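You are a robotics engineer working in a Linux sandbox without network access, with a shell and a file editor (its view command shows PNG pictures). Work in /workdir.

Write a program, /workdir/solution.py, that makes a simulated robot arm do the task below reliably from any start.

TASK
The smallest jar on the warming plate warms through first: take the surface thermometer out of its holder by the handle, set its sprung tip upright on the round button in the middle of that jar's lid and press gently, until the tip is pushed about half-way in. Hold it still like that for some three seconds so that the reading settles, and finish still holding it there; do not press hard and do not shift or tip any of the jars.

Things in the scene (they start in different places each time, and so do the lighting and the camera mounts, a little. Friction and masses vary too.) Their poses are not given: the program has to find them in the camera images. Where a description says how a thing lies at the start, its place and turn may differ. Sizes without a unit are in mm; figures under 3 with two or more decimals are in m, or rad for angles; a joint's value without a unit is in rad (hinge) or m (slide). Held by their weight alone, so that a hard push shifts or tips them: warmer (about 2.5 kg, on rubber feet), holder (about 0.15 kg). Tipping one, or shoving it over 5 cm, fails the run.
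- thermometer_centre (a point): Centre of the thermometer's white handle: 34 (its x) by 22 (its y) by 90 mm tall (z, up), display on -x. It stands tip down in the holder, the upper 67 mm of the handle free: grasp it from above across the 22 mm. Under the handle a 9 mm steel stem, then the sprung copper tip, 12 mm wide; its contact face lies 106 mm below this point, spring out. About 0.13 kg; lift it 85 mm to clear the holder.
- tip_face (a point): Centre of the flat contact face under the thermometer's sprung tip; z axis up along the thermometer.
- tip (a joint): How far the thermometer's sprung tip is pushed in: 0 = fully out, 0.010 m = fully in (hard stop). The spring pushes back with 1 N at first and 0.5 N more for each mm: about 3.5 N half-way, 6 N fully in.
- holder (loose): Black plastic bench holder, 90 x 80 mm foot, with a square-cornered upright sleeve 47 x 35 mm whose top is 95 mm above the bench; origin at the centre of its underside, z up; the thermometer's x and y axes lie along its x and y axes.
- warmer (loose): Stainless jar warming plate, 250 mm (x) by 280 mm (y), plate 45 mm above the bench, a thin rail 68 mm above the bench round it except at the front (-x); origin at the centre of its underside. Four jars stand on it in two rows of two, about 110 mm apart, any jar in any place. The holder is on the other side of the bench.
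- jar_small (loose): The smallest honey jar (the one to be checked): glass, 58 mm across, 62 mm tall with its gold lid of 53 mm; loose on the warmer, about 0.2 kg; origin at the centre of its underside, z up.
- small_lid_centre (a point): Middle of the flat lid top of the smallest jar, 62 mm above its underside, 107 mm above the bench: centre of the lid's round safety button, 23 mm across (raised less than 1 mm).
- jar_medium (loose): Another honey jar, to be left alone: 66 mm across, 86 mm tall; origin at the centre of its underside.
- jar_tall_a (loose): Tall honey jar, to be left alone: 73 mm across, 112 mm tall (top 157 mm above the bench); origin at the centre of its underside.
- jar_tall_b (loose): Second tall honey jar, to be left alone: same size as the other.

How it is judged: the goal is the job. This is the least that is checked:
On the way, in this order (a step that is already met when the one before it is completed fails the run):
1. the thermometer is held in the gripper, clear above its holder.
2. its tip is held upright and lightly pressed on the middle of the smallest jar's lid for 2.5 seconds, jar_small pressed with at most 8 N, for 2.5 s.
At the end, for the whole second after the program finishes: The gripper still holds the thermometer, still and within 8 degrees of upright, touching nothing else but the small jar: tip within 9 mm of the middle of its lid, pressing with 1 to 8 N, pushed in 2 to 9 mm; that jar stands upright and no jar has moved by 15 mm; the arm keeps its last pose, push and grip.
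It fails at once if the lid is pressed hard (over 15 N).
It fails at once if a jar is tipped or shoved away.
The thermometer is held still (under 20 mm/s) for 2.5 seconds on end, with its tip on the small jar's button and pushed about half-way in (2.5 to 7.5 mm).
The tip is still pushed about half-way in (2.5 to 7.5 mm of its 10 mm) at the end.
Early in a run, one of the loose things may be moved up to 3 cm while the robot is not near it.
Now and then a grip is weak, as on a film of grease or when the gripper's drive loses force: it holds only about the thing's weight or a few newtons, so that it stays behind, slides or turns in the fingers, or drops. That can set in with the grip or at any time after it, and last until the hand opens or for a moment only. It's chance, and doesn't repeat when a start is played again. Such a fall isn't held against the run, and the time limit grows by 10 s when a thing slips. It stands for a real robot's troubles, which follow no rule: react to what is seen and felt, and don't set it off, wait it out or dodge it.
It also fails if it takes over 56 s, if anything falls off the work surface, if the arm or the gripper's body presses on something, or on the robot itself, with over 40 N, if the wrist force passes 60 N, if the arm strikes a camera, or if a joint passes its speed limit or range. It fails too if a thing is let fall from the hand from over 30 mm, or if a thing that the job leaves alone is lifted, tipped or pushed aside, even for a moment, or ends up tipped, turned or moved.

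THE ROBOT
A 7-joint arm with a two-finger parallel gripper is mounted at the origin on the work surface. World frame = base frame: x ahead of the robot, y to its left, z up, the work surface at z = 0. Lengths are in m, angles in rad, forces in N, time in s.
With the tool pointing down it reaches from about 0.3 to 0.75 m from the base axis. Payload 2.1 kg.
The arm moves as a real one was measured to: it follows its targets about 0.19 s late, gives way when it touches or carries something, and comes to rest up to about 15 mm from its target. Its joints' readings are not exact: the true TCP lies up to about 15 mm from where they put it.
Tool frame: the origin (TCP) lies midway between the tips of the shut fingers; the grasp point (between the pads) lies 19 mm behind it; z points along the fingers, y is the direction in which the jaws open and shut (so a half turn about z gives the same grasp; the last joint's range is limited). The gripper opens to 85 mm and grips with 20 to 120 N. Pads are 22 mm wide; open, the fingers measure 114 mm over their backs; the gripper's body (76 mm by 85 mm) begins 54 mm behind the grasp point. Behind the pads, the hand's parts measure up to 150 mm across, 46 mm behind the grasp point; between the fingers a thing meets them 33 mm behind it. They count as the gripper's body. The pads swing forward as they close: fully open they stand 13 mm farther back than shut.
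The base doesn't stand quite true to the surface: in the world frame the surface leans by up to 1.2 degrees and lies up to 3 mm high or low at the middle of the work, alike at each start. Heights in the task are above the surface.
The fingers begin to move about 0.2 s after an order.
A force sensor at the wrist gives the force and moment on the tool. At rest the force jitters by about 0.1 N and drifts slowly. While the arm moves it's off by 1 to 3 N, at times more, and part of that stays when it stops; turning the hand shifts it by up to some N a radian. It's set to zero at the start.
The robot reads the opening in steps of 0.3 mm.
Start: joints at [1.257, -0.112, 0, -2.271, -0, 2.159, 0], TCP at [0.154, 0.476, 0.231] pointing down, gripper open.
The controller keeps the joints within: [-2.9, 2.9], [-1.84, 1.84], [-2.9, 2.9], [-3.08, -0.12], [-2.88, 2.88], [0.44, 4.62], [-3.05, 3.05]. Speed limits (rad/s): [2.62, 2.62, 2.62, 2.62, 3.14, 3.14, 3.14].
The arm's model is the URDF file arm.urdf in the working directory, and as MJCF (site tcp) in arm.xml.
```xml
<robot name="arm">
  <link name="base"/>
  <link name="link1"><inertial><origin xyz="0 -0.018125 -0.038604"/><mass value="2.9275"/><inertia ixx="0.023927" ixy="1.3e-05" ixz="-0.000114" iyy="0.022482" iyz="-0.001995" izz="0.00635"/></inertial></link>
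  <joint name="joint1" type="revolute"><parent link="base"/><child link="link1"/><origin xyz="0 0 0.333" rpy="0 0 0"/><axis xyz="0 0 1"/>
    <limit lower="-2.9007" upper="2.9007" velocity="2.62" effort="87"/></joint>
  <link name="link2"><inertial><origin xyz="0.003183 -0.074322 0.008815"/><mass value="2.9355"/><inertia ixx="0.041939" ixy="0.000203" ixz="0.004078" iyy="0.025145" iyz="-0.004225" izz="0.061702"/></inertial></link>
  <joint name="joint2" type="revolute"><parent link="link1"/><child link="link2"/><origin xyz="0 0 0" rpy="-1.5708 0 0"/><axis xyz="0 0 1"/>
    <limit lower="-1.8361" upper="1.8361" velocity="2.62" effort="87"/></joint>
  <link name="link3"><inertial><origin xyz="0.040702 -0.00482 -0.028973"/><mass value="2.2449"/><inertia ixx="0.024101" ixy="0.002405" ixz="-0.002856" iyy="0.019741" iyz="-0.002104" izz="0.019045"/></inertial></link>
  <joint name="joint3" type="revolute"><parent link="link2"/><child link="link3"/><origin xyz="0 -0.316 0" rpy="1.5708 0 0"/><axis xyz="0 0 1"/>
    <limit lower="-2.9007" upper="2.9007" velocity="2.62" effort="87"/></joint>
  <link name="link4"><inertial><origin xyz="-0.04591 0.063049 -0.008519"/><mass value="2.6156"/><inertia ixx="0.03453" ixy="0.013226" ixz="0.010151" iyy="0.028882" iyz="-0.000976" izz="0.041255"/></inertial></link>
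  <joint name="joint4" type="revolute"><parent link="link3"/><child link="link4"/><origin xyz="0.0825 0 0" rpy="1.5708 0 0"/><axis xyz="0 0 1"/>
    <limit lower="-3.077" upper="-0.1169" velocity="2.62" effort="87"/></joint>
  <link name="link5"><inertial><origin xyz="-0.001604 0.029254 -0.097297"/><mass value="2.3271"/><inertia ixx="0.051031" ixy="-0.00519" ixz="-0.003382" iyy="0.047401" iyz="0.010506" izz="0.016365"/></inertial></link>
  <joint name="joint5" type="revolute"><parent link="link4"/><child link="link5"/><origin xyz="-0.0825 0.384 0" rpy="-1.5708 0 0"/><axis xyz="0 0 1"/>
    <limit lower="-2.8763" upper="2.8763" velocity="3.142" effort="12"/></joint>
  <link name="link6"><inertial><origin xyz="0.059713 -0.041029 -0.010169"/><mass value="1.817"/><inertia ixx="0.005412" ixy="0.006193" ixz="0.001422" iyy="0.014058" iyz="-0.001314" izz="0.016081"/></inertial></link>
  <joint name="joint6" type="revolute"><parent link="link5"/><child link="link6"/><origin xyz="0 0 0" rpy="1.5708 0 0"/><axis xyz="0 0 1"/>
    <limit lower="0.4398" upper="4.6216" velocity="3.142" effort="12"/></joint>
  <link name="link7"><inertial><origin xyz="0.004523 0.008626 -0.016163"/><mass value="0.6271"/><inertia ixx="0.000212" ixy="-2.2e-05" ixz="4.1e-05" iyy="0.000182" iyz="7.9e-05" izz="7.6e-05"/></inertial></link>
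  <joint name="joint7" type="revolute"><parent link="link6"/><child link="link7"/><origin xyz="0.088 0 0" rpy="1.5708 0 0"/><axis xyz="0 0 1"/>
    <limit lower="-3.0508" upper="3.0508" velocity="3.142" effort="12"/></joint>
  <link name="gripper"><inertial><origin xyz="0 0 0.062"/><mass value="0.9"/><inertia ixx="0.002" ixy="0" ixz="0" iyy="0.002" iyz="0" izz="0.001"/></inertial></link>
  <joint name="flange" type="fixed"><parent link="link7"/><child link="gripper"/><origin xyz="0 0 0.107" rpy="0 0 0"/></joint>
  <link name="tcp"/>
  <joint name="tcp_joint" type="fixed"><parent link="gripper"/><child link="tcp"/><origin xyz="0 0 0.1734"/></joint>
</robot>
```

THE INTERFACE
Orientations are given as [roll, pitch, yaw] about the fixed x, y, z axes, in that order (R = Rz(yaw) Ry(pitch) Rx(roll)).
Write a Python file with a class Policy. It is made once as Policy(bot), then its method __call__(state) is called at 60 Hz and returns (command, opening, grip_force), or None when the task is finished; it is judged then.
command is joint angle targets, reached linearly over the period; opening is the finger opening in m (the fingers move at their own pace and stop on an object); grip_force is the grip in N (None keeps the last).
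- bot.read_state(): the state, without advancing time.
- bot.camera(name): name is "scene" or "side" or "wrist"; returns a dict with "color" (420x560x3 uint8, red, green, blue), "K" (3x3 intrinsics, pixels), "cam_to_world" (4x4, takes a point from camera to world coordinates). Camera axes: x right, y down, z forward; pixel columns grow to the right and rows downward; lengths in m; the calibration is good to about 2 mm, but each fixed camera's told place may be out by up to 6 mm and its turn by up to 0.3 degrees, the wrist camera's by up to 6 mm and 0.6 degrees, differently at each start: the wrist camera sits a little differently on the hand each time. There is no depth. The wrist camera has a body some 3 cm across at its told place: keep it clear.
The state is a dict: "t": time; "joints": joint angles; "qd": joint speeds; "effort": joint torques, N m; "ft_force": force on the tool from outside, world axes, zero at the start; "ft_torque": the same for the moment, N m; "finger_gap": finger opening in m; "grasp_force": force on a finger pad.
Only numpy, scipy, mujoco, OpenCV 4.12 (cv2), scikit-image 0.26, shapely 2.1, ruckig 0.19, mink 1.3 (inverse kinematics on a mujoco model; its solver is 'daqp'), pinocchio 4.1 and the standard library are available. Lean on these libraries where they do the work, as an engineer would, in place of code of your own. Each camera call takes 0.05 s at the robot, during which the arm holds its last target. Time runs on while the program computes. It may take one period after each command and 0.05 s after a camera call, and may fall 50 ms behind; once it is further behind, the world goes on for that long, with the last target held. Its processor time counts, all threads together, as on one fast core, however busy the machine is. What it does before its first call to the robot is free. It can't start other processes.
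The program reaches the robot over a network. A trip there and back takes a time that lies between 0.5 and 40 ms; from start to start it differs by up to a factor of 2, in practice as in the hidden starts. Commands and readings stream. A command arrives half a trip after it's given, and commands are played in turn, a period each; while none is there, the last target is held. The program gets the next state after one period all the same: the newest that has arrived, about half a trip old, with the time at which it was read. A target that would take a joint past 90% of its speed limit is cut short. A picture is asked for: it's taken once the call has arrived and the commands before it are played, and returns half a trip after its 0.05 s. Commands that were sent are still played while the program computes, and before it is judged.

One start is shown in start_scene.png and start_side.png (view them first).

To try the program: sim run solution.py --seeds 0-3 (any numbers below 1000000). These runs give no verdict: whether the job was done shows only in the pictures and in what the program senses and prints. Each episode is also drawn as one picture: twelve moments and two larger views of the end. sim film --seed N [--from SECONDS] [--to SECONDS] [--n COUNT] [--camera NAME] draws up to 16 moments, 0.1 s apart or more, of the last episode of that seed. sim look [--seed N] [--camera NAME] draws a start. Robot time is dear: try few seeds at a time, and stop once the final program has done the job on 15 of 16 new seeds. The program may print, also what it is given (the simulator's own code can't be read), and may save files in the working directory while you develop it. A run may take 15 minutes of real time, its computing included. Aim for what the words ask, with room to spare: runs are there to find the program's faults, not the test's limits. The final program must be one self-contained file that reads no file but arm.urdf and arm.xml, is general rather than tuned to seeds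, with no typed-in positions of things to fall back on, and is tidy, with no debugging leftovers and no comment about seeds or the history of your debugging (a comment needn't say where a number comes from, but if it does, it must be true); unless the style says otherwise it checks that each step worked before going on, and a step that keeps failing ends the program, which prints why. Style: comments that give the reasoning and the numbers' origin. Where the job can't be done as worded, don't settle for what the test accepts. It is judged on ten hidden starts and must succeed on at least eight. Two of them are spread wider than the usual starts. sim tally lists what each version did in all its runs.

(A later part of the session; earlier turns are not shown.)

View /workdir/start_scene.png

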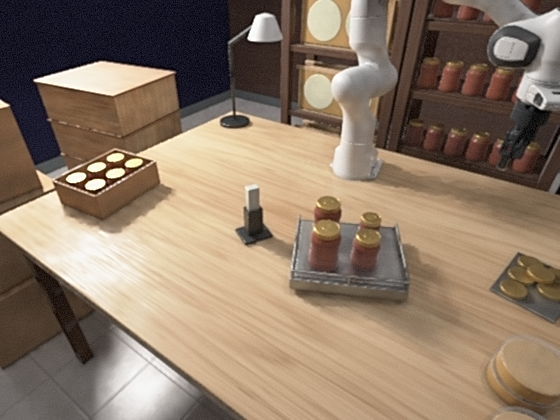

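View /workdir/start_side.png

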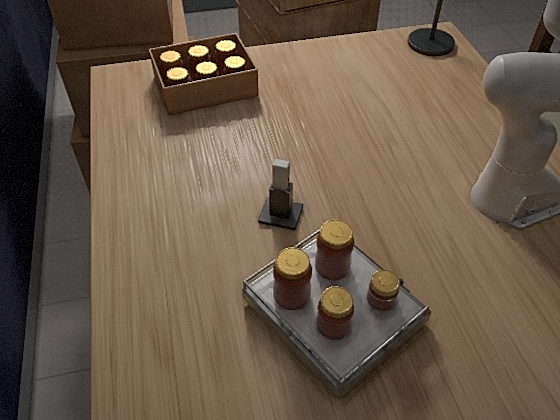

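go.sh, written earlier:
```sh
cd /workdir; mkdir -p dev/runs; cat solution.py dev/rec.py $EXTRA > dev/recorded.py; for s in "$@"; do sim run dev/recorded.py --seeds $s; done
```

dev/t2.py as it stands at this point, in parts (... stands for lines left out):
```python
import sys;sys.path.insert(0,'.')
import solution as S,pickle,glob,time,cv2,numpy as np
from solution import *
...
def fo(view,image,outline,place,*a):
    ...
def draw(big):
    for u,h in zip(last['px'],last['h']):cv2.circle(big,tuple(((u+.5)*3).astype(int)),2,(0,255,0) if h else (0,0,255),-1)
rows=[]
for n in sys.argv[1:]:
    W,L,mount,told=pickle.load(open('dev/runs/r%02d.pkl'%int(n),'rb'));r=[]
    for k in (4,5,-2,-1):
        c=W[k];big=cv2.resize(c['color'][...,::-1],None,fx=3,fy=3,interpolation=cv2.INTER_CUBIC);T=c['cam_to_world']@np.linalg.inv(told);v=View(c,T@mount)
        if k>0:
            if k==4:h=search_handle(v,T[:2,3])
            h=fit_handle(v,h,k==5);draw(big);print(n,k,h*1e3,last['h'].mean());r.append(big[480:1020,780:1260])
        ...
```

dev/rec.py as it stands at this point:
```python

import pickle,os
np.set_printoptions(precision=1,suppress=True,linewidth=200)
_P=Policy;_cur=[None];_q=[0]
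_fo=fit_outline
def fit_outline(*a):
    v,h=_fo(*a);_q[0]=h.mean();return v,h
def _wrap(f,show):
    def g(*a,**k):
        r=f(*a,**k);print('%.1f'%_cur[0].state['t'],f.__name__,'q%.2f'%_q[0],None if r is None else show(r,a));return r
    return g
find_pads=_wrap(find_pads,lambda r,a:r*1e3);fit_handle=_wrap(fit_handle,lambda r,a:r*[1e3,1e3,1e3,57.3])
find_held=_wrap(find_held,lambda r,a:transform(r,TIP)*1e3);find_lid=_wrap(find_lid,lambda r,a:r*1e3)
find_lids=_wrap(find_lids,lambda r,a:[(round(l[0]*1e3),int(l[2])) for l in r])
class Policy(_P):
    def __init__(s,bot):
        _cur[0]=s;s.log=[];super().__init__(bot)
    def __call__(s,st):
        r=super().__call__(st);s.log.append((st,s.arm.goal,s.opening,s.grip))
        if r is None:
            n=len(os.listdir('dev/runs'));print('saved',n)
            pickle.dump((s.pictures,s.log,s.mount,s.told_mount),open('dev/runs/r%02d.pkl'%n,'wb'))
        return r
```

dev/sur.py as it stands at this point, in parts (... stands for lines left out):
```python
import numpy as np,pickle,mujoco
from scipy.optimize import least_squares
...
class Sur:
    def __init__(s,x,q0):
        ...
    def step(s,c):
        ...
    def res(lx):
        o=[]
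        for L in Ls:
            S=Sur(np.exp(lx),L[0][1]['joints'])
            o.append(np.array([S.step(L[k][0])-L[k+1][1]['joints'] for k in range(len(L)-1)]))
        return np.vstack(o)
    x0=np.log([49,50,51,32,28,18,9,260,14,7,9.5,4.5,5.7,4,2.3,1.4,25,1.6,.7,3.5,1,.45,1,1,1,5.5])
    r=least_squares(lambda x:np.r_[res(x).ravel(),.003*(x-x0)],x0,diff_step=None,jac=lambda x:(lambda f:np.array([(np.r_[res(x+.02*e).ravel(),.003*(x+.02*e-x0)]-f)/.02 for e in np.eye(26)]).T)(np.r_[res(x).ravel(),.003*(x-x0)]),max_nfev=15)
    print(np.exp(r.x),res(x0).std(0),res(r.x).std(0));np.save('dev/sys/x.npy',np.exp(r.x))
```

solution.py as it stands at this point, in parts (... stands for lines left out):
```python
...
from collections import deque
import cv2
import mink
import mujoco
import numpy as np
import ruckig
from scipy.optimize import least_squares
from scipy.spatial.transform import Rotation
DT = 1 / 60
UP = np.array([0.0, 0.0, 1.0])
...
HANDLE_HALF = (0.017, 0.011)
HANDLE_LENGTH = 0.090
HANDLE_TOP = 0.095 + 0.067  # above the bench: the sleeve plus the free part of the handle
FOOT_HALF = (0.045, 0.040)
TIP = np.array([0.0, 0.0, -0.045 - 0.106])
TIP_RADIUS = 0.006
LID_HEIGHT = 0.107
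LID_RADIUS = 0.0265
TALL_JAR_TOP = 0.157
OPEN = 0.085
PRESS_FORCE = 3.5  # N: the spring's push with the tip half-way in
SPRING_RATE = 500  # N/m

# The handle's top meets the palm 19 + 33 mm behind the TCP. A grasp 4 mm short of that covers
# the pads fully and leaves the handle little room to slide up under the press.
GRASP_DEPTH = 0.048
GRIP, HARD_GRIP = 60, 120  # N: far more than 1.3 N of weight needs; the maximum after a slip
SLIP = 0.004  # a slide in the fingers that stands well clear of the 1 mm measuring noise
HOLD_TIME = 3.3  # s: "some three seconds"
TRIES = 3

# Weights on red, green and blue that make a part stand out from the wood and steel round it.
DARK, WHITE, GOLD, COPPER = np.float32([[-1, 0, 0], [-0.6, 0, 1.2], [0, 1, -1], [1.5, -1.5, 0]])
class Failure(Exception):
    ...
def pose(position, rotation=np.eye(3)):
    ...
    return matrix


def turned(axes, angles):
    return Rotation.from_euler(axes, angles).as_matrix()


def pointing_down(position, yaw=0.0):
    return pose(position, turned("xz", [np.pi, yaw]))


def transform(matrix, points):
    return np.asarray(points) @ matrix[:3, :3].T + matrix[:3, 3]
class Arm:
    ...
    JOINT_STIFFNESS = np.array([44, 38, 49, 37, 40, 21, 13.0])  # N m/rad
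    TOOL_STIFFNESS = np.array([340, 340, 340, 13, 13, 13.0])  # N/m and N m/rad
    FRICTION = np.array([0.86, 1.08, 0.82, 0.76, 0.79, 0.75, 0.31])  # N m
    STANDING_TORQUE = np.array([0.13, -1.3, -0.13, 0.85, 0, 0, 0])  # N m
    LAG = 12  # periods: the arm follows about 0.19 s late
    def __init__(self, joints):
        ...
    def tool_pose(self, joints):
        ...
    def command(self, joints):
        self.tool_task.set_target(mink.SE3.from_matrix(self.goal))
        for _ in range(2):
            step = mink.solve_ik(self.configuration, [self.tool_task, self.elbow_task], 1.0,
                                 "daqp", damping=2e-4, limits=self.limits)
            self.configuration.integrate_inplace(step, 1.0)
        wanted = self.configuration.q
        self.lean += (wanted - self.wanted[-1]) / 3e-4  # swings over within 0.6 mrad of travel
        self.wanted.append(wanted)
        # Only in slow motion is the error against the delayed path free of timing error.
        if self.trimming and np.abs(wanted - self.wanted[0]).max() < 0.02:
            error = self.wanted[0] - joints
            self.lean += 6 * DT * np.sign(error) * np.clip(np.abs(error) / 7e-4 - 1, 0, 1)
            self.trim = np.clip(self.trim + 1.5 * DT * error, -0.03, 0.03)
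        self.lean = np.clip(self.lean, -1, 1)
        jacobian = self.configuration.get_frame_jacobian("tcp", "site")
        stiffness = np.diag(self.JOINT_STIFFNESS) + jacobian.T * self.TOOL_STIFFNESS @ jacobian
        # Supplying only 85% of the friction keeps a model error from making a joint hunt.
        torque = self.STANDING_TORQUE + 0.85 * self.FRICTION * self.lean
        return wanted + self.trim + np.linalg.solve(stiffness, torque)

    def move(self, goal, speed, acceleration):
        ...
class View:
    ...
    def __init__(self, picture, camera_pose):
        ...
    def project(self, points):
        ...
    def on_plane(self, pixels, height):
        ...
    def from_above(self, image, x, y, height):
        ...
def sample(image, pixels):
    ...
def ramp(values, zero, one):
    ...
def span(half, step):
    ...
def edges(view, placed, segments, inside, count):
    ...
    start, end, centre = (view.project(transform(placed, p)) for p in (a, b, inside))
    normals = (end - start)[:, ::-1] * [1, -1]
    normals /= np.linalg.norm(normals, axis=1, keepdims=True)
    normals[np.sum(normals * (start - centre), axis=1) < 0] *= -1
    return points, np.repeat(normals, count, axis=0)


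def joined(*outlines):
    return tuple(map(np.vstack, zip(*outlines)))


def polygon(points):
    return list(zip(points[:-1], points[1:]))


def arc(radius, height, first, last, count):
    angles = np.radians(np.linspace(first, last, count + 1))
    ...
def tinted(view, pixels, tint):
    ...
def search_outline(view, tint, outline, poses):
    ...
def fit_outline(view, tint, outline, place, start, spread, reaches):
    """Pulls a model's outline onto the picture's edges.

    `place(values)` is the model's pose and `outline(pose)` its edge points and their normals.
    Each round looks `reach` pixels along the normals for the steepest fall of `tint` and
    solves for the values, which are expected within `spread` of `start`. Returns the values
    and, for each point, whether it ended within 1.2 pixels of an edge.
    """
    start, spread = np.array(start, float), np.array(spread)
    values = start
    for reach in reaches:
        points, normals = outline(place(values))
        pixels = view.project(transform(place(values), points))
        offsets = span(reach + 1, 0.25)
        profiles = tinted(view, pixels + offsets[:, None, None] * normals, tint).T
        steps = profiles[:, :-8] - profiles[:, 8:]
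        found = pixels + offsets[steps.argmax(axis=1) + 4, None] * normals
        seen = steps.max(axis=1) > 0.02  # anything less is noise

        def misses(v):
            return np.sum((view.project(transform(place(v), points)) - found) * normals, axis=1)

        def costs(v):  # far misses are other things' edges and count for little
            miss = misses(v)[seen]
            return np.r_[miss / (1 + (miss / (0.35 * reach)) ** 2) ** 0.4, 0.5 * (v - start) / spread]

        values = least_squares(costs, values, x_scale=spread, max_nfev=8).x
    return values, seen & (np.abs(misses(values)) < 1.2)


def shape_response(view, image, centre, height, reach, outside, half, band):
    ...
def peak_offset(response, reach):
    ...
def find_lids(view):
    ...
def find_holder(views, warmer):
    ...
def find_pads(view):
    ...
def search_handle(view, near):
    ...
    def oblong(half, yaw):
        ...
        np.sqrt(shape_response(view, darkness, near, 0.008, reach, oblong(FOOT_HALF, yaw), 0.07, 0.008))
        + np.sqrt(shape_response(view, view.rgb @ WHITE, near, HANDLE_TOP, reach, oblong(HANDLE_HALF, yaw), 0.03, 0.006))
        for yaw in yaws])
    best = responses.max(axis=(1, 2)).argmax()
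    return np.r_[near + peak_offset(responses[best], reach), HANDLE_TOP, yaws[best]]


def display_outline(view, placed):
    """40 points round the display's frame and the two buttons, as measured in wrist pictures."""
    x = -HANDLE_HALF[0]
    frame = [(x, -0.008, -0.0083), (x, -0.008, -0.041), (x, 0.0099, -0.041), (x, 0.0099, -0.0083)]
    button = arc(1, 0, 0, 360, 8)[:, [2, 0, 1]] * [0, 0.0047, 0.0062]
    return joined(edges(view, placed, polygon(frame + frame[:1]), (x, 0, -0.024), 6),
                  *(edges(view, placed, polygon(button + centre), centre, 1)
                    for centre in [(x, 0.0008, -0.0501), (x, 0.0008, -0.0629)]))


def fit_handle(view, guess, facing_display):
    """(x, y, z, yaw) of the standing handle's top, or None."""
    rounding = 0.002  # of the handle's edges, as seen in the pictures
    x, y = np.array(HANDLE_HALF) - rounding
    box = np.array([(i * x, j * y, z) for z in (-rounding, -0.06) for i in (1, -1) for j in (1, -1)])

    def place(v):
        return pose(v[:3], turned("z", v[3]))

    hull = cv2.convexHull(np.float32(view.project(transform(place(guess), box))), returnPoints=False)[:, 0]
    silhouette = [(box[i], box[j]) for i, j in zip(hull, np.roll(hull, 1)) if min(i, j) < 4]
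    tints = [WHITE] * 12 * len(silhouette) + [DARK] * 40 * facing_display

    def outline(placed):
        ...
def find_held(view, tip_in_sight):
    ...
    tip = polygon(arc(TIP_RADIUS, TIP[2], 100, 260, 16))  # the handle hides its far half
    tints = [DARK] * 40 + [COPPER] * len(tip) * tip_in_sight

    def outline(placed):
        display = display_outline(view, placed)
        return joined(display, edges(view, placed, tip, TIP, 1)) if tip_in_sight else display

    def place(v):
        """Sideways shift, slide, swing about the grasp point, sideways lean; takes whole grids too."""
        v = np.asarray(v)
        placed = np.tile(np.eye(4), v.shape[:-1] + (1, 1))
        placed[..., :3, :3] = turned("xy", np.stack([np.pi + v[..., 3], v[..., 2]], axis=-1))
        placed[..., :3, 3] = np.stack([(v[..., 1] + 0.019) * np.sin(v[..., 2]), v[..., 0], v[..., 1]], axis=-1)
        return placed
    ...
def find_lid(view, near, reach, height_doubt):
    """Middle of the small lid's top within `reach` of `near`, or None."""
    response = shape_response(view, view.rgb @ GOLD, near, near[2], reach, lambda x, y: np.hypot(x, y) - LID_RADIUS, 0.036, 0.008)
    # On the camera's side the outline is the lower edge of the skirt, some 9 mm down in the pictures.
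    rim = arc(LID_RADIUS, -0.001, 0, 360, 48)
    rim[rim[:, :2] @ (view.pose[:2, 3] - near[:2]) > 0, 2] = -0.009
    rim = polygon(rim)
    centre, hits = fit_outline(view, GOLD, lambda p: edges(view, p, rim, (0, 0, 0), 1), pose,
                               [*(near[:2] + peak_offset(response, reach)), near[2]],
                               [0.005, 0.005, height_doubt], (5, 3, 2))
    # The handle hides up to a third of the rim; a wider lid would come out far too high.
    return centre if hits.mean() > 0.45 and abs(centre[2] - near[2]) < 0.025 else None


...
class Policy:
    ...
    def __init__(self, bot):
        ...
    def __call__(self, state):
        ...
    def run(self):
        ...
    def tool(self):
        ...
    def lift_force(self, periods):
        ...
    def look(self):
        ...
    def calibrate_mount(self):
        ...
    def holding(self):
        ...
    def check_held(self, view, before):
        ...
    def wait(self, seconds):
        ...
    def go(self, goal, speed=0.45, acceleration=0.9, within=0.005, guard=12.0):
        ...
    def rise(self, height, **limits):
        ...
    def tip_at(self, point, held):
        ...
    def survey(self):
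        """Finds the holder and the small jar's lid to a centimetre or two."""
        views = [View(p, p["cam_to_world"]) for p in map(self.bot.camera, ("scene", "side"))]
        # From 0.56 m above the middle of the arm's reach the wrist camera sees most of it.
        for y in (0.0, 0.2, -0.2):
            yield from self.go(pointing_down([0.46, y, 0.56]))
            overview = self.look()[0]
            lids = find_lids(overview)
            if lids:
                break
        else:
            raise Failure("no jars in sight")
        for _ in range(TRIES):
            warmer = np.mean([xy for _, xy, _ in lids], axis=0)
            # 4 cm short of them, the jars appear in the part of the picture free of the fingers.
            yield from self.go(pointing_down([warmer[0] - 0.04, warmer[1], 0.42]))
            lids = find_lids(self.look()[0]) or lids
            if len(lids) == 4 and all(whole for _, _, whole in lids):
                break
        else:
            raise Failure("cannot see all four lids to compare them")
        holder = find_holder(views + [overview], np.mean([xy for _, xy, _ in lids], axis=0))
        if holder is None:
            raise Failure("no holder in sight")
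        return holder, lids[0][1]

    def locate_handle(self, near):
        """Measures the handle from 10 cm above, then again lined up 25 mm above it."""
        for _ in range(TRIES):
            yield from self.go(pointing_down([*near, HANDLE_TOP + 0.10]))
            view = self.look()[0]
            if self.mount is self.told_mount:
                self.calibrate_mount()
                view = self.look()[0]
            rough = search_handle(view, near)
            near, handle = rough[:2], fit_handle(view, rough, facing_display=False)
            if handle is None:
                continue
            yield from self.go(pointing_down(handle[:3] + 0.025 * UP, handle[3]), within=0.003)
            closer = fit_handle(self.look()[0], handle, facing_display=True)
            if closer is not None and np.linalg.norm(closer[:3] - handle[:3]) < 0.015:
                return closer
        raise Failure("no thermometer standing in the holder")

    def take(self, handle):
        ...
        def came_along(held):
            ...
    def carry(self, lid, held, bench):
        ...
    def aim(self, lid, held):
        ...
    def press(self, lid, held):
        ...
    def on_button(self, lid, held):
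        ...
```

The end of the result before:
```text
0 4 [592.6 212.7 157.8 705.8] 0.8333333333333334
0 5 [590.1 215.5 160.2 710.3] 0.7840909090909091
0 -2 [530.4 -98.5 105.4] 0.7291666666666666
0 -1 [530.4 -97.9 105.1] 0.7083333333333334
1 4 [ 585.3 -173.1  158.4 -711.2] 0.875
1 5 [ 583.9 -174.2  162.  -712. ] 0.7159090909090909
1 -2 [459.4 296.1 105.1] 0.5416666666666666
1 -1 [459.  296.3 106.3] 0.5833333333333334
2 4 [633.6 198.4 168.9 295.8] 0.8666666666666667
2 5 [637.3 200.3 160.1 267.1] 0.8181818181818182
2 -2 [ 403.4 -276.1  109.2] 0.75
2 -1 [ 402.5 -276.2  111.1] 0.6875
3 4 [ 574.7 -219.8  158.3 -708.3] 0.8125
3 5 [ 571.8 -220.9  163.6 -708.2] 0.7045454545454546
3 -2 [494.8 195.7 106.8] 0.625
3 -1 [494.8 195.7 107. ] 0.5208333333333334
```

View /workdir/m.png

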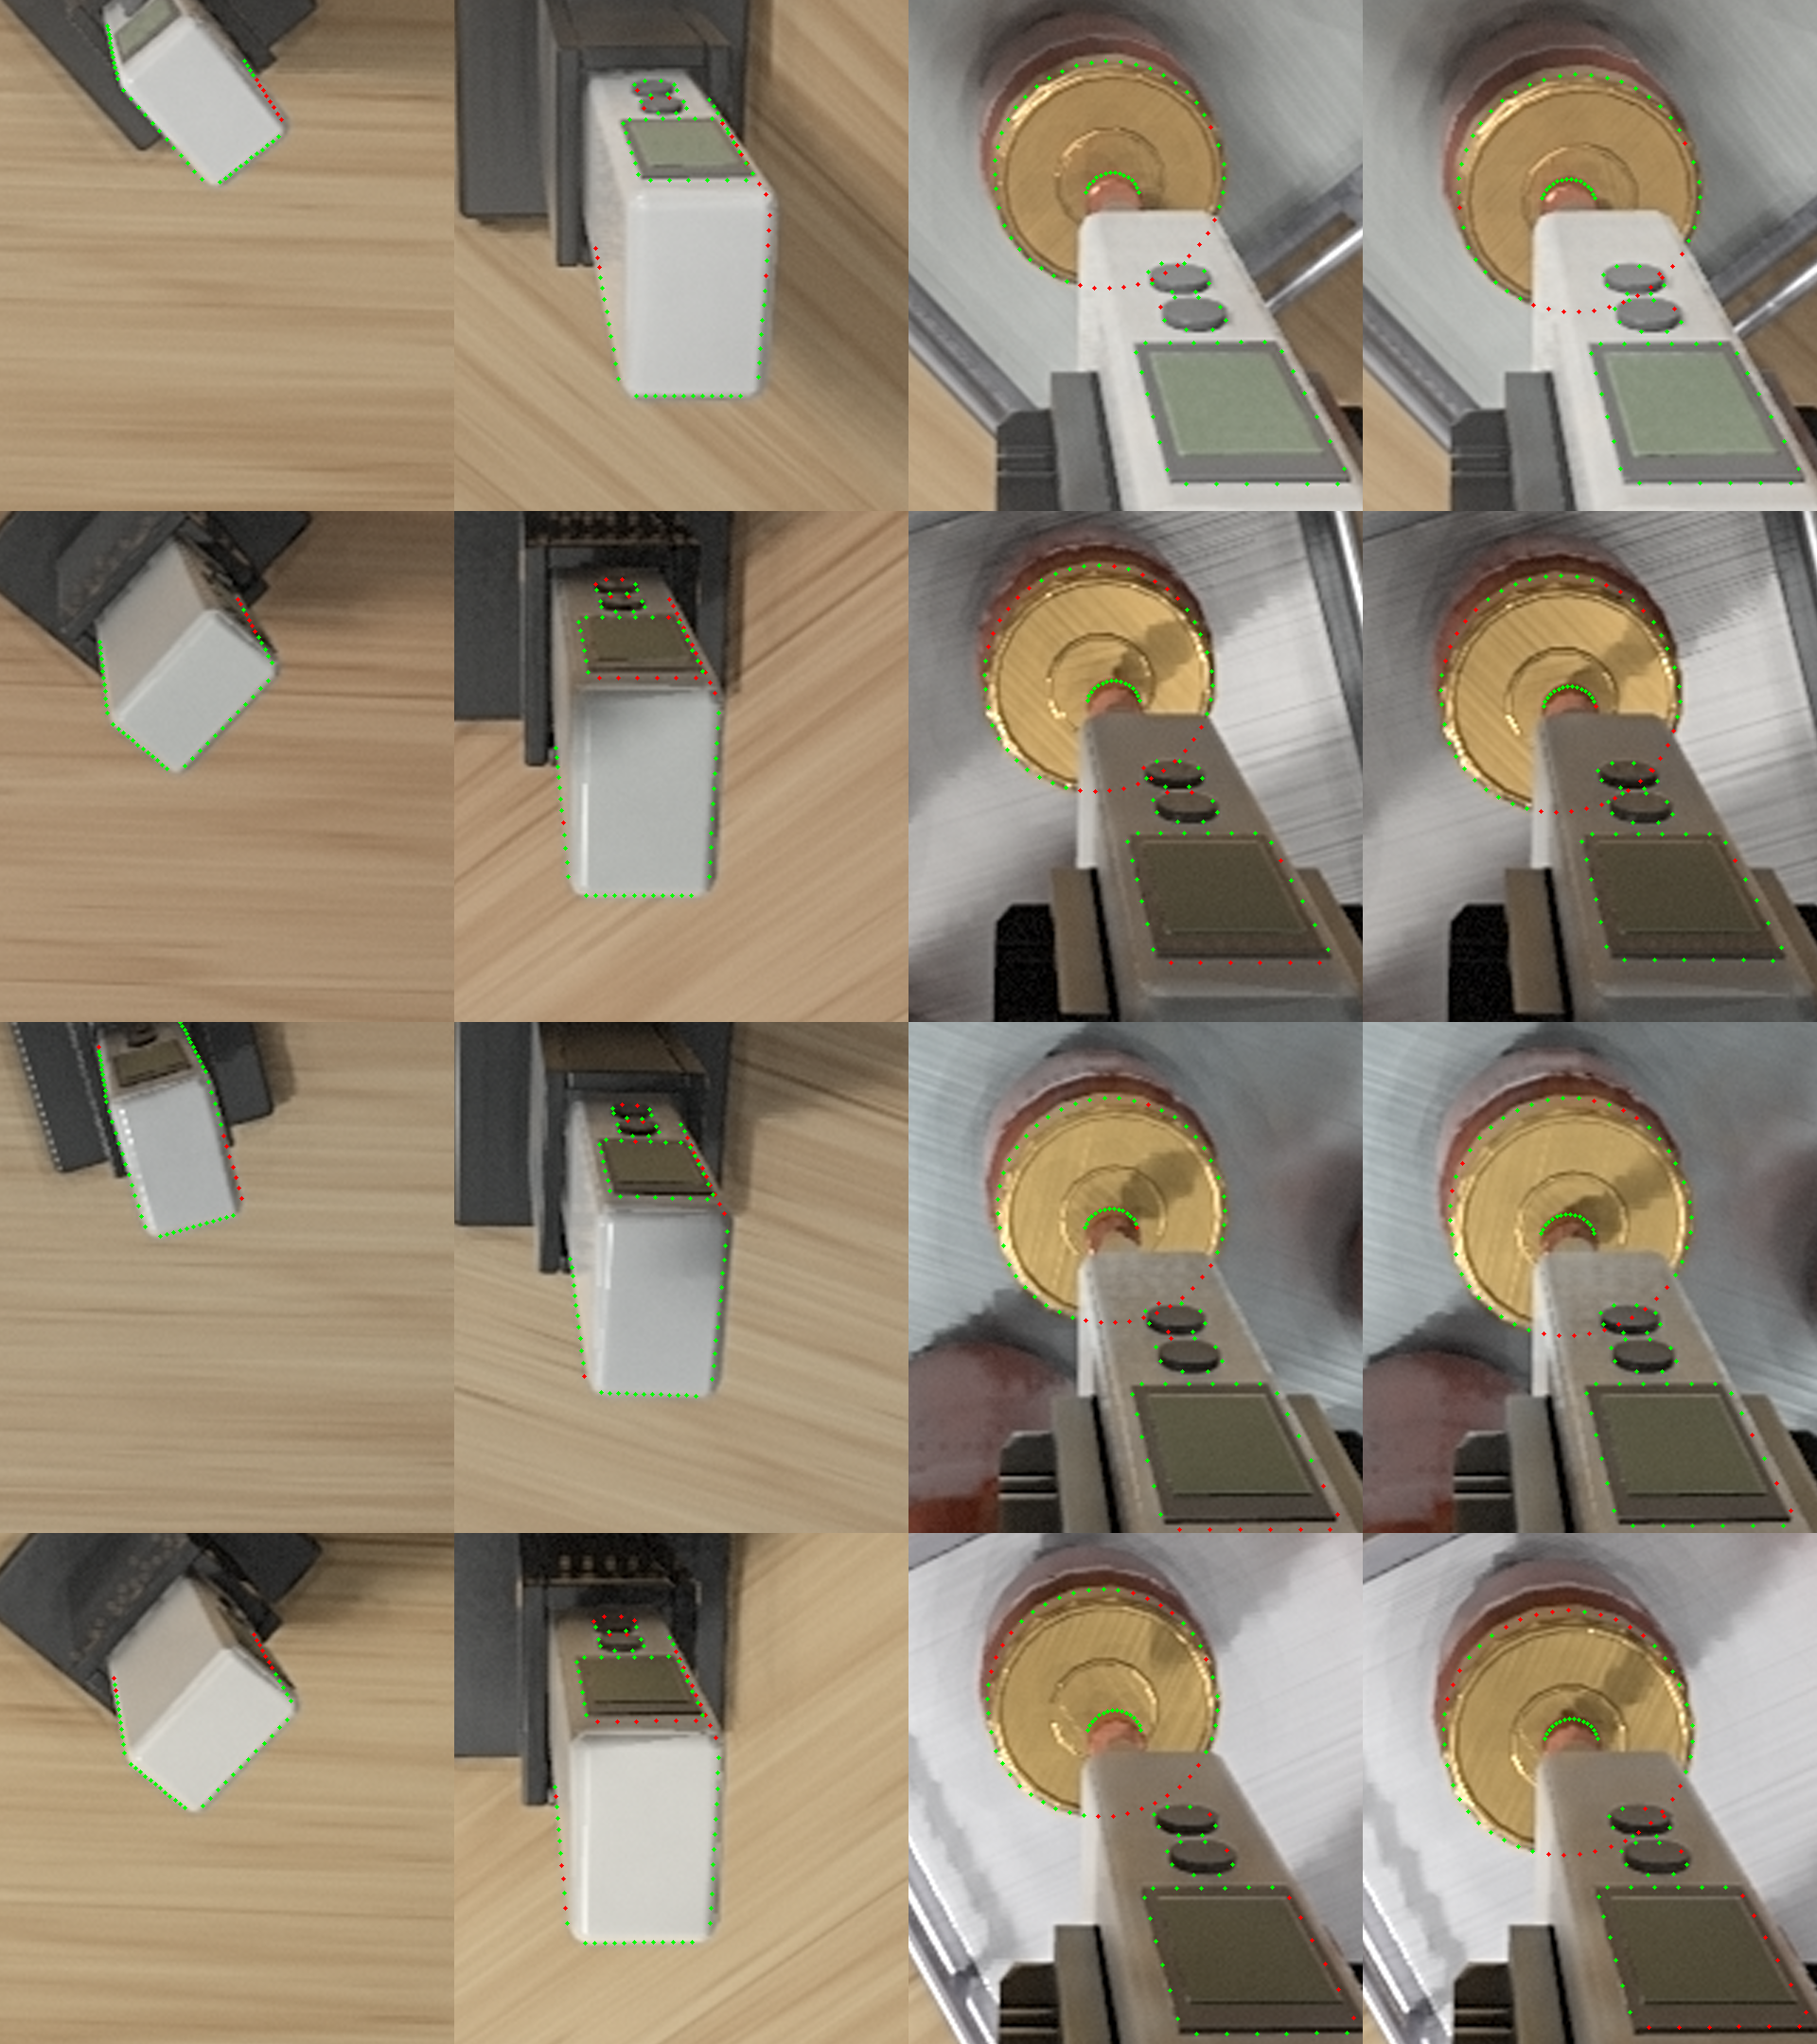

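```bash
cd /workdir; python - <<'E'
s=open('solution.py').read()
def rep(a,b):
    global s
    assert a in s,a
    s=s.replace(a,b)
a=s.index("def display_outline(");b=s.index("    def place(v):\n        \"\"\"Sideways")
s=s[:a]+'''def fit_handle(view, guess, height_doubt):
    """(x, y, z, yaw) of the standing handle's top, from its silhouette, or None."""
    rounding = 0.002  # of the handle's edges, as seen in the pictures
    x, y = np.array(HANDLE_HALF) - rounding
    box = np.array([(i * x, j * y, z) for z in (-rounding, -0.06) for i in (1, -1) for j in (1, -1)])

    def outline(placed):
        hull = cv2.convexHull(np.float32(view.project(transform(placed, box))), returnPoints=False)[:, 0]
        segments = [(box[i], box[j]) for i, j in zip(hull, np.roll(hull, 1)) if min(i, j) < 4]
        points, normals = edges(view, placed, segments, (0, 0, -0.03), 12)
        return points + rounding * normals @ view.pose[:3, :2].T @ placed[:3, :3], normals

    values, hits = fit_outline(view, WHITE, outline, lambda v: pose(v[:3], turned("z", v[3])),
                               guess, [0.005, 0.005, height_doubt, 0.1], (8, 4, 2))
    return values if hits.mean() > 0.5 else None


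def find_held(view, tip_in_sight):
    """The held thermometer's pose in the tool frame, or None.

    The grasp centres it in x. Between flat pads it can then slide along z and swing about y;
    the small sideways terms take up what is left of the camera's error. The display's frame
    and the two buttons below it were measured in wrist pictures.
    """
    x = -HANDLE_HALF[0]
    frame = [(x, -0.008, -0.0083), (x, -0.008, -0.041), (x, 0.0099, -0.041), (x, 0.0099, -0.0083)]
    button = arc(1, 0, 0, 360, 8)[:, [2, 0, 1]] * [0, 0.0047, 0.0062]
    parts = [(polygon(frame + frame[:1]), (x, 0, -0.024), 6)]
    parts += [(polygon(button + centre), centre, 1) for centre in [(x, 0.0008, -0.0501), (x, 0.0008, -0.0629)]]
    tints = [DARK] * (4 * 6 + 2 * 8)
    if tip_in_sight:  # the handle hides its far half
        parts.append((polygon(arc(TIP_RADIUS, TIP[2], 100, 260, 16)), TIP, 1))
        tints += [COPPER] * 16

    def outline(placed):
        return tuple(map(np.vstack, zip(*(edges(view, placed, *part) for part in parts))))

'''+s[b:]
rep('''def joined(*outlines):
    return tuple(map(np.vstack, zip(*outlines)))


''','')
rep("facing_display=False","height_doubt=0.002");rep("facing_display=True","height_doubt=0.0007")
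rep("the lower edge of the skirt, some 9 mm down in the pictures","the lid's skirt, whose bright part ends some 6 mm down")
rep("> 0, 2] = -0.009","> 0, 2] = -0.006")
rep("within 1.2 pixels","within 1.5 pixels");rep("< 1.2)","< 1.5)")
rep("A grasp 4 mm short","A grasp 5 mm short");rep("GRASP_DEPTH = 0.048","GRASP_DEPTH = 0.047")
open('solution.py','w').write(s)
E
sed -i 's/h=fit_handle(v,h,k==5)/h=fit_handle(v,h,.002 if k==4 else .0007)/' dev/t2.py; python dev/t2.py 0 1 2 3; bash dev/go.sh 24 25 26 27 28 29
```

```text
0 4 [591.6 212.4 160.5 694.2] 0.8541666666666666
0 5 [589.6 215.2 161.1 672.1] 0.9375
0 -2 [530.1 -98.9 106.2] 0.7708333333333334
0 -1 [529.9 -98.6 106.3] 0.75
1 4 [ 584.3 -173.3  160.6 -711.5] 0.8958333333333334
1 5 [ 585.  -173.9  160.8 -761.5] 0.7708333333333334
1 -2 [459.9 295.9 104.4] 0.625
1 -1 [458.5 296.6 107. ] 0.6666666666666666
2 4 [634.4 198.7 166.7 288.6] 0.8666666666666667
2 5 [634.2 198.4 166.6 295.2] 0.8333333333333334
2 -2 [ 402.5 -276.7  110.8] 0.7916666666666666
2 -1 [ 402.3 -276.5  111.5] 0.75
3 4 [ 573.2 -220.2  161.5 -708.8] 0.8958333333333334
3 5 [ 573.1 -221.5  161.6 -719.6] 0.75
3 -2 [494.4 195.9 107.7] 0.6666666666666666
3 -1 [494.9 195.7 106.9] 0.5833333333333334
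seed 24: ran (30.24 s)
  peaks (forces smoothed over 0.04 s; joint_speed as a share of its limit): {'wrist_N': 2.26, 'joint_speed': 0.39}
  printed:
    2.9 find_lids q0.00 [(46, 0), (66, 1), (66, 1)]
    5.4 find_lids q0.00 [(51, 1), (59, 1), (69, 1), (71, 1)]
    8.1 find_pads q1.00 [-4.1  3.8  2.6]
    8.1 fit_handle q0.94 [506.2 213.9 159.3 -33.8]
    9.8 fit_handle q0.77 [506.7 213.9 159.7 -36.8]
    12.3 find_held q0.88 [ -2.4   0.4 107.4]
    13.3 find_held q0.93 [ -2.5   0.6 107.5]
    14.9 find_held q0.86 [ -0.8   0.7 107.1]
    19.7 find_held q0.84 [ -1.1   0.1 107.6]
    19.7 find_lid q0.94 [ 542.9 -317.4  103.3]
    21.6 find_held q0.86 [ -1.6   0.7 107.4]
    21.6 find_lid q0.71 [ 543.  -316.2  105.6]
    26.0 find_held q0.79 [ -0.5  -0.  107.4]
    26.0 find_lid q0.73 [ 542.4 -315.7  108.2]
    Holding the tip on the lid with 3.5 N at 28.9 s
    saved 4
seed 24 drawn, picture: /workdir/pics/film_24_24.png
1 run
seed 25: ran (30.05 s)
  peaks (forces smoothed over 0.04 s; joint_speed as a share of its limit): {'wrist_N': 3.81, 'joint_speed': 0.39}
  printed:
    3.0 find_lids q0.00 [(50, 1), (59, 1), (69, 1), (69, 1)]
    5.0 find_lids q0.00 [(51, 1), (62, 1), (71, 1), (72, 1)]
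    7.5 find_pads q0.83 [ 2.8  3.  -0.3]
    7.5 fit_handle q0.96 [ 401.9 -308.3  162.7  -14.6]
    9.7 fit_handle q0.94 [ 403.1 -307.   163.1  -14.6]
    12.2 find_held q0.97 [  0.2  -0.  101.3]
    13.2 find_held q1.00 [  0.   -0.2 101.3]
    14.8 find_held q0.98 [  0.4   0.2 101.6]
    18.4 find_held q1.00 [  0.1   0.3 101.6]
    18.4 find_lid q0.92 [476.9 -49.  104.5]
    20.4 find_held q1.00 [ -0.2   0.1 101.7]
    20.4 find_lid q0.77 [476.5 -47.5 106.1]
    21.4 find_held q1.00 [ -0.3   0.1 101.8]
    21.4 find_lid q0.79 [476.3 -47.5 106.6]
    25.8 find_held q1.00 [ -1.8  -0.2 100.9]
    25.8 find_lid q0.77 [476.1 -47.1 107.4]
    Holding the tip on the lid with 3.4 N at 28.7 s
    saved 5
seed 25 drawn, picture: /workdir/pics/film_25_25.png
1 run
seed 26: ran (29.18 s)
  peaks (forces smoothed over 0.04 s; joint_speed as a share of its limit): {'wrist_N': 3.13, 'joint_speed': 0.39}
  printed:
    2.9 find_lids q0.00 [(50, 1), (57, 1), (67, 1), (69, 1)]
    4.5 find_lids q0.00 [(51, 1), (60, 1), (70, 1), (72, 1)]
    6.5 find_pads q1.00 [ 5.3  0.6 -1.4]
    6.5 fit_handle q1.00 [629.  -89.2 161.8  -4.3]
    8.8 fit_handle q0.96 [628.2 -87.2 162.1  -4.1]
    11.4 find_held q0.97 [ -0.4  -1.  104.9]
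    12.4 find_held q0.97 [ -0.2  -1.1 104.8]
    13.9 find_held q1.00 [  0.1   0.  104.7]
    17.5 find_held q0.98 [  0.1   0.2 104.6]
    17.5 find_lid q1.00 [510.4 254.6 102.4]
    20.4 find_held q0.98 [ -0.4   0.3 104.7]
    20.4 find_lid q0.79 [509.5 255.2 103.4]
    21.0 find_held q0.98 [ -0.6   0.2 104.7]
    21.0 find_lid q0.79 [509.4 255.1 104. ]
    24.9 find_held q0.98 [  0.8  -0.2 104.4]
    24.9 find_lid q0.75 [508.7 255.3 105.5]
    Holding the tip on the lid with 3.4 N at 27.9 s
    saved 6
seed 26 drawn, picture: /workdir/pics/film_26_26.png
1 run
seed 27: ran (31.2 s)
  peaks (forces smoothed over 0.04 s; joint_speed as a share of its limit): {'wrist_N': 2.14, 'joint_speed': 0.39}
  printed:
    2.9 find_lids q0.00 [(51, 1), (60, 1), (66, 1), (71, 1)]
    5.3 find_lids q0.00 [(52, 1), (59, 1), (69, 1), (71, 1)]
    7.7 find_pads q1.00 [-0.1 -4.2  1.8]
    7.7 fit_handle q0.90 [664.2  85.5 158.4 -46.4]
    9.5 fit_handle q0.77 [664.7  82.1 157.6 -45.9]
    12.8 find_held q0.80 [ -2.8  -3.3 106.1]
    13.7 find_held q0.88 [ -2.9  -3.4 106.1]
    15.3 find_held q0.86 [ -0.8  -2.2 105.4]
    18.9 find_held q0.79 [ -1.8  -2.7 105.8]
    18.9 find_lid q0.92 [ 654.1 -164.7  106.9]
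    21.4 find_held q0.86 [ -2.   -2.2 105.9]
    21.4 find_lid q0.79 [ 653.8 -164.2  108.4]
    27.0 find_held q0.84 [ -0.8  -2.7 105.4]
    27.0 find_lid q0.75 [ 653.1 -163.8  110.5]
    Holding the tip on the lid with 3.4 N at 29.9 s
    saved 7
seed 27 drawn, picture: /workdir/pics/film_27_27.png
1 run
seed 28: ran (29.34 s)
  peaks (forces smoothed over 0.04 s; joint_speed as a share of its limit): {'wrist_N': 2.68, 'joint_speed': 0.39}
  printed:
    2.9 find_lids q0.00 [(50, 1), (61, 1), (64, 0), (73, 0)]
    4.8 find_lids q0.00 [(51, 1), (60, 1), (69, 1), (71, 1)]
    7.3 find_pads q1.00 [-2.1  2.   2.5]
    7.3 fit_handle q0.81 [ 436.9 -205.2  163.6   38.4]
    9.1 fit_handle q0.96 [ 436.6 -203.   163.9   37.5]
    11.6 find_held q0.97 [ -1.6  -1.3 101.2]
    12.6 find_held q1.00 [ -0.8  -0.7 104.1]
    14.1 find_held q0.98 [ -1.2  -0.6 104.2]
    18.1 find_held q1.00 [ -1.3  -0.4 104.2]
    18.1 find_lid q0.90 [541.9 235.1 100.6]
    20.2 find_held q1.00 [ -1.6  -0.5 104.2]
    20.2 find_lid q0.75 [541.1 236.4 102.8]
    21.4 find_held q1.00 [ -1.8  -0.4 104.1]
    21.4 find_lid q0.77 [541.1 236.1 103.5]
    25.1 find_held q1.00 [ -0.7  -1.  104.1]
    25.1 find_lid q0.77 [540.8 236.1 104.8]
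    Holding the tip on the lid with 3.4 N at 28.0 s
    saved 8
seed 28 drawn, picture: /workdir/pics/film_28_28.png
1 run
seed 29: ran (29.12 s)
  peaks (forces smoothed over 0.04 s; joint_speed as a share of its limit): {'wrist_N': 2.9, 'joint_speed': 0.39}
  printed:
    2.9 find_lids q0.00 [(55, 1), (62, 1), (69, 1), (76, 1)]
    4.8 find_lids q0.00 [(53, 1), (61, 1), (72, 1), (72, 1)]
    6.9 find_pads q0.83 [ 3.2 -1.4 -2.4]
    6.9 fit_handle q0.98 [ 545.8 -110.7  162.8  -11.8]
    9.0 fit_handle q0.88 [ 546.2 -109.5  163.1  -11.4]
    11.6 find_held q1.00 [ -0.2  -0.2 104.9]
    12.6 find_held q1.00 [ -0.   -0.3 104.9]
    14.1 find_held q1.00 [  0.    0.1 104.8]
    18.2 find_held q1.00 [ -0.2  -0.1 104.7]
    18.2 find_lid q1.00 [617.  298.2 101. ]
    20.8 find_held q0.95 [ -0.6   0.3 105. ]
    20.8 find_lid q0.75 [616.2 298.6 103.2]
    24.9 find_held q1.00 [  0.8  -0.5 104.8]
    24.9 find_lid q0.75 [615.5 298.7 105.7]
    Holding the tip on the lid with 3.4 N at 27.8 s
    saved 9
seed 29 drawn, picture: /workdir/pics/film_29_29.png
1 run
```

```bash
cd /workdir; cat > dev/t3.py <<'E'
import sys;sys.path.insert(0,'.')
import pickle,cv2,numpy as np
from solution import *
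np.set_printoptions(precision=1,suppress=True,linewidth=200)
arm=Arm(np.array([0,0,0,-2,0,2,0.]));P=[]
for n in sys.argv[1:]:
    W,L,mount,told=pickle.load(open('dev/runs/r%02d.pkl'%int(n),'rb'))
    t=np.array([l[0]['t'] for l in L]);F=np.array([l[0]['ft_force'] for l in L]);g=np.array([l[0]['grasp_force'] for l in L]);gap=np.array([l[0]['finger_gap'] for l in L])
    X=np.array([arm.tool_pose(l[0]['joints'])[:3,3] for l in L]);G=np.array([l[1][:3,3] for l in L])
    im=np.full((260,1900,3),255,np.uint8)
    def pl(y,c):cv2.polylines(im,[np.c_[t*1900/max(t[-1],32),130-np.clip(y,-128,128)].astype(np.int32)],False,c)
    for k in range(-5,6):pl(0*t+k*20,(225,225,225))
    for k in range(3):pl(F[:,k]*20,[(0,0,255),(0,160,0),(255,0,0)][k])
    pl(g-125,(0,0,0));pl(gap*1e3-125,(200,0,200));pl((X[:,2]-X[-1,2])*4e3,(0,160,255));cv2.putText(im,n,(5,20),0,.7,(0,0,0));P.append(im)
    k=len(L)-1;fz=np.convolve(F[:,2],np.ones(5)/5,'same')
    while X[k,2]-X[-1,2]<.009 and k>0:k-=1
    f0=np.median(F[max(k-40,0):k,2]);c=k+np.argmax(fz[k:]-f0>.8)
    print(n,'travel since contact %.1f mm, force %.2f'%((X[c,2]-X[-1,2])*1e3,F[-30:,2].mean()-f0),'min grasp',g[np.argmax(g>50):].min().round(1),'xy drift',(X[c]-X[-1])[:2]*1e3)
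cv2.imwrite('m.png',np.vstack(P))
E
python dev/t3.py 0 1 2 3 >/dev/stdout; python dev/t3.py 4 5 6 7 8 9; sim tally | tail -5
```

View /workdir/m.png

```text
4 travel since contact 4.2 mm, force 3.40 min grasp 58.3 xy drift [-0.2  0.1]
5 travel since contact 4.4 mm, force 3.06 min grasp 18.4 xy drift [-2.   0.2]
6 travel since contact 3.7 mm, force 3.16 min grasp 58.3 xy drift [-0.5 -0.3]
7 travel since contact 4.2 mm, force 3.28 min grasp 54.0 xy drift [0.1 0. ]
8 travel since contact 4.4 mm, force 3.44 min grasp 9.0 xy drift [-1.1 -0.6]
9 travel since contact 4.3 mm, force 3.41 min grasp 58.5 xy drift [-0.1 -0. ]
version 4, dev/p3.py: 4 runs, on seeds 10-13; peak wrist force 2 N, highest fall 0 mm, largest shift of a thing to be left alone 0 mm
version 5, dev/p4.py: 2 runs, on seeds 11,14; peak wrist force 3 N, highest fall 0 mm, largest shift of a thing to be left alone 0 mm
version 6, dev/recorded.py: 4 runs, on seeds 20-23; peak wrist force 4 N, highest fall 0 mm, largest shift of a thing to be left alone 0 mm
version 7, dev/recorded.py: 6 runs, on seeds 24-29; peak wrist force 4 N, highest fall 0 mm, largest shift of a thing to be left alone 0 mm
The program as it stands hasn't run.
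```

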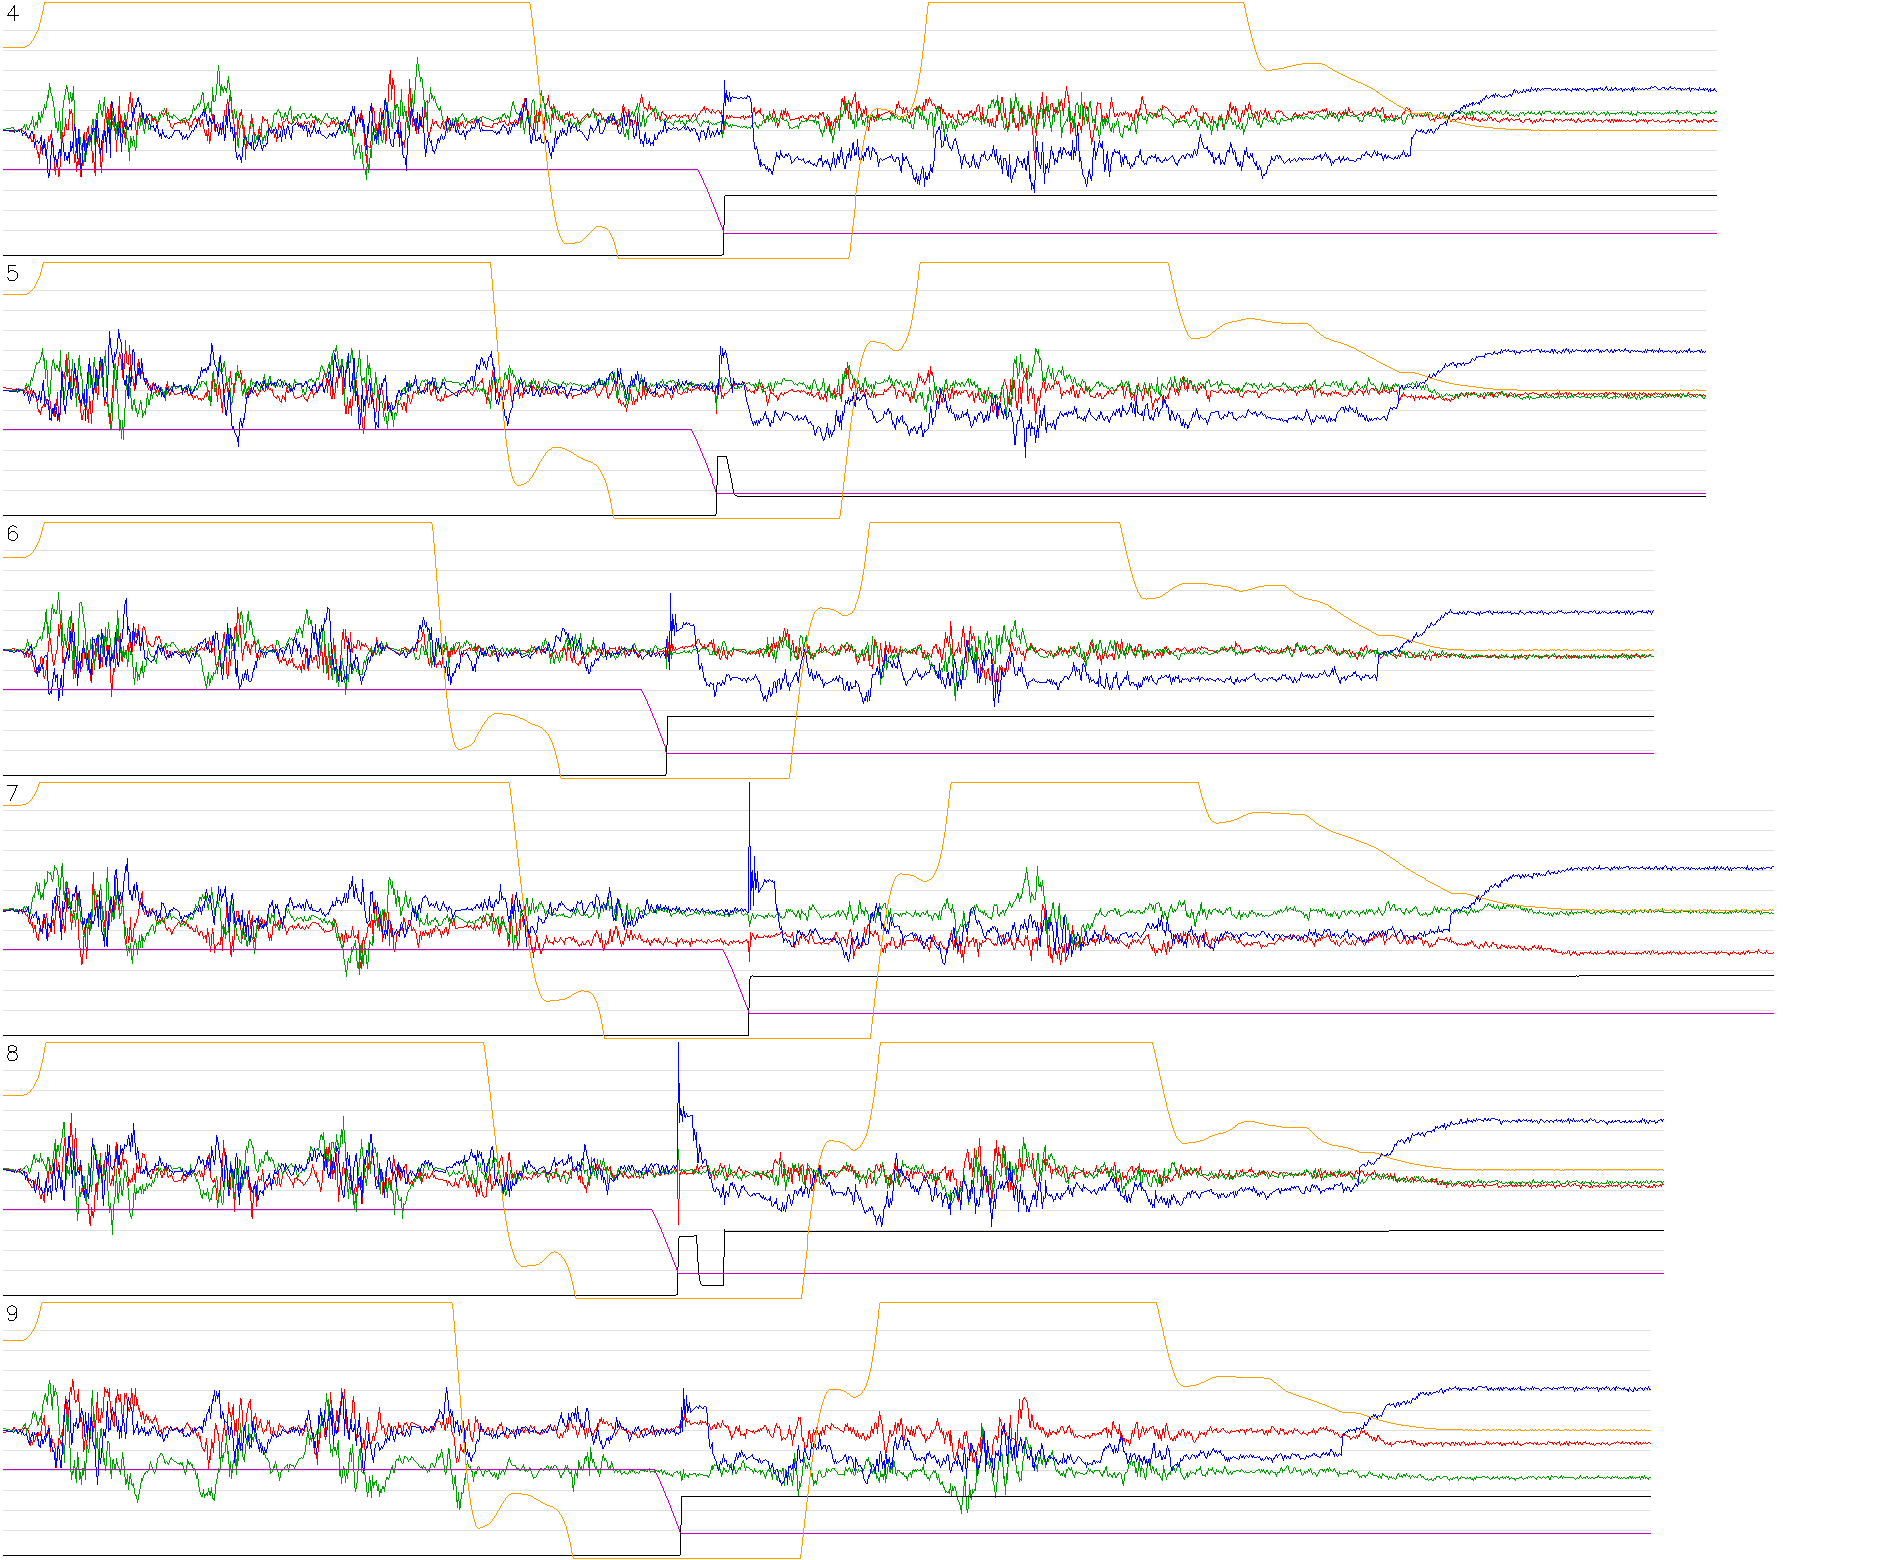

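```bash
cd /workdir; cat > dev/t4.py <<'E'
import sys;sys.path[:0]=['.','dev']
import numpy as np
from sur import Sur
src=open('solution.py').read();x=np.load('dev/sys/x.npy')
def trial(reps):
    s=src
    for a,b in reps:
        assert a in s,a
        s=s.replace(a,b)
    G={};exec(s,G);q=np.array([1.257,-.11,0,-2.271,0,2.159,0]);arm=G['Arm'](q);S=Sur(x,q);h=[q]*2;out=[]
    for p,yaw,sp,ac in [([.46,0,.56],0,.45,.9),([.6,-.2,.26],0,.45,.9),([.6,-.2,.187],.4,.45,.9),([.6,-.2,.115],.4,.12,.4),([.6,-.2,.13],.4,.12,.4),([.6,-.2,.3],.4,.2,.4),([.5,.25,.3],.4,.3,.5),([.5,.25,.226],.4,.07,.3),([.503,.25,.226],.4,.07,.3)]:
        d=np.array(p)-arm.goal[:3,3];d/=np.linalg.norm(d)
        for _ in arm.move(G['pointing_down'](p,yaw),sp,ac):h=[h[1],S.step(arm.command(h[0]))]
        E=[]
        for i in range(50):h=[h[1],S.step(arm.command(h[0]))];E.append(arm.tool_pose(h[1])[:3,3]-p)
        E=np.array(E)*1e3;out.append('%4.1f/%3.1f/%3.1f'%((E@d).max(),np.linalg.norm(E[25]),np.linalg.norm(E[-1])))
    print(*out)
trial([])
trial([('.max() < 0.02:','.max() < 0.006:')])
dec=("        self.lean = np.clip(self.lean","        elif self.trimming:\n            self.trim *= 0.95\n        self.lean = np.clip(self.lean")
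trial([dec]);trial([dec,('.max() < 0.02:','.max() < 0.006:')])
trial([dec,('.max() < 0.02:','.max() < 0.006:'),('LAG = 12','LAG = 15')])
trial([dec,('.max() < 0.02:','.max() < 0.006:'),('0.85 * self','0.7 * self')])
E
python dev/t4.py
```

```text
 1.3/1.3/2.4  6.4/3.0/4.5  2.9/1.2/2.7  2.5/1.8/1.8  2.5/2.5/0.9  2.6/1.0/2.4  1.0/0.9/1.3  1.1/1.3/0.5  0.2/0.6/0.3
 1.5/1.2/2.4  6.1/2.4/4.5  2.3/1.3/3.0  1.7/1.2/2.0  2.2/2.2/0.6  2.5/1.6/2.4  1.6/0.9/0.9  0.5/0.9/0.6 -0.1/0.8/0.1
 1.3/1.3/2.4  7.5/2.7/4.2  3.9/1.5/2.5  2.9/1.5/1.6  2.4/2.4/0.8  3.0/1.4/2.5  3.0/1.4/1.1  1.3/1.1/0.3  0.1/0.7/0.2
 1.5/1.2/2.4  7.4/2.6/4.2  3.9/2.4/2.9  2.7/1.2/1.8  1.5/1.5/0.6  2.9/2.0/2.3  2.2/0.3/1.0  0.9/0.7/0.6  0.1/0.6/0.1
 1.6/1.5/2.5  7.4/3.4/4.4  3.9/3.0/3.0  2.7/1.6/2.1  1.3/1.3/0.6  2.8/2.5/2.6  1.3/0.5/1.1  0.8/0.8/0.7 -0.2/0.9/0.3
 1.3/1.0/1.5  6.3/1.9/3.5  3.2/2.1/2.4  2.0/1.2/1.3  0.7/0.7/1.0  2.1/1.8/1.6  1.7/1.6/1.6  0.3/0.6/0.6 -0.8/1.7/1.1
```

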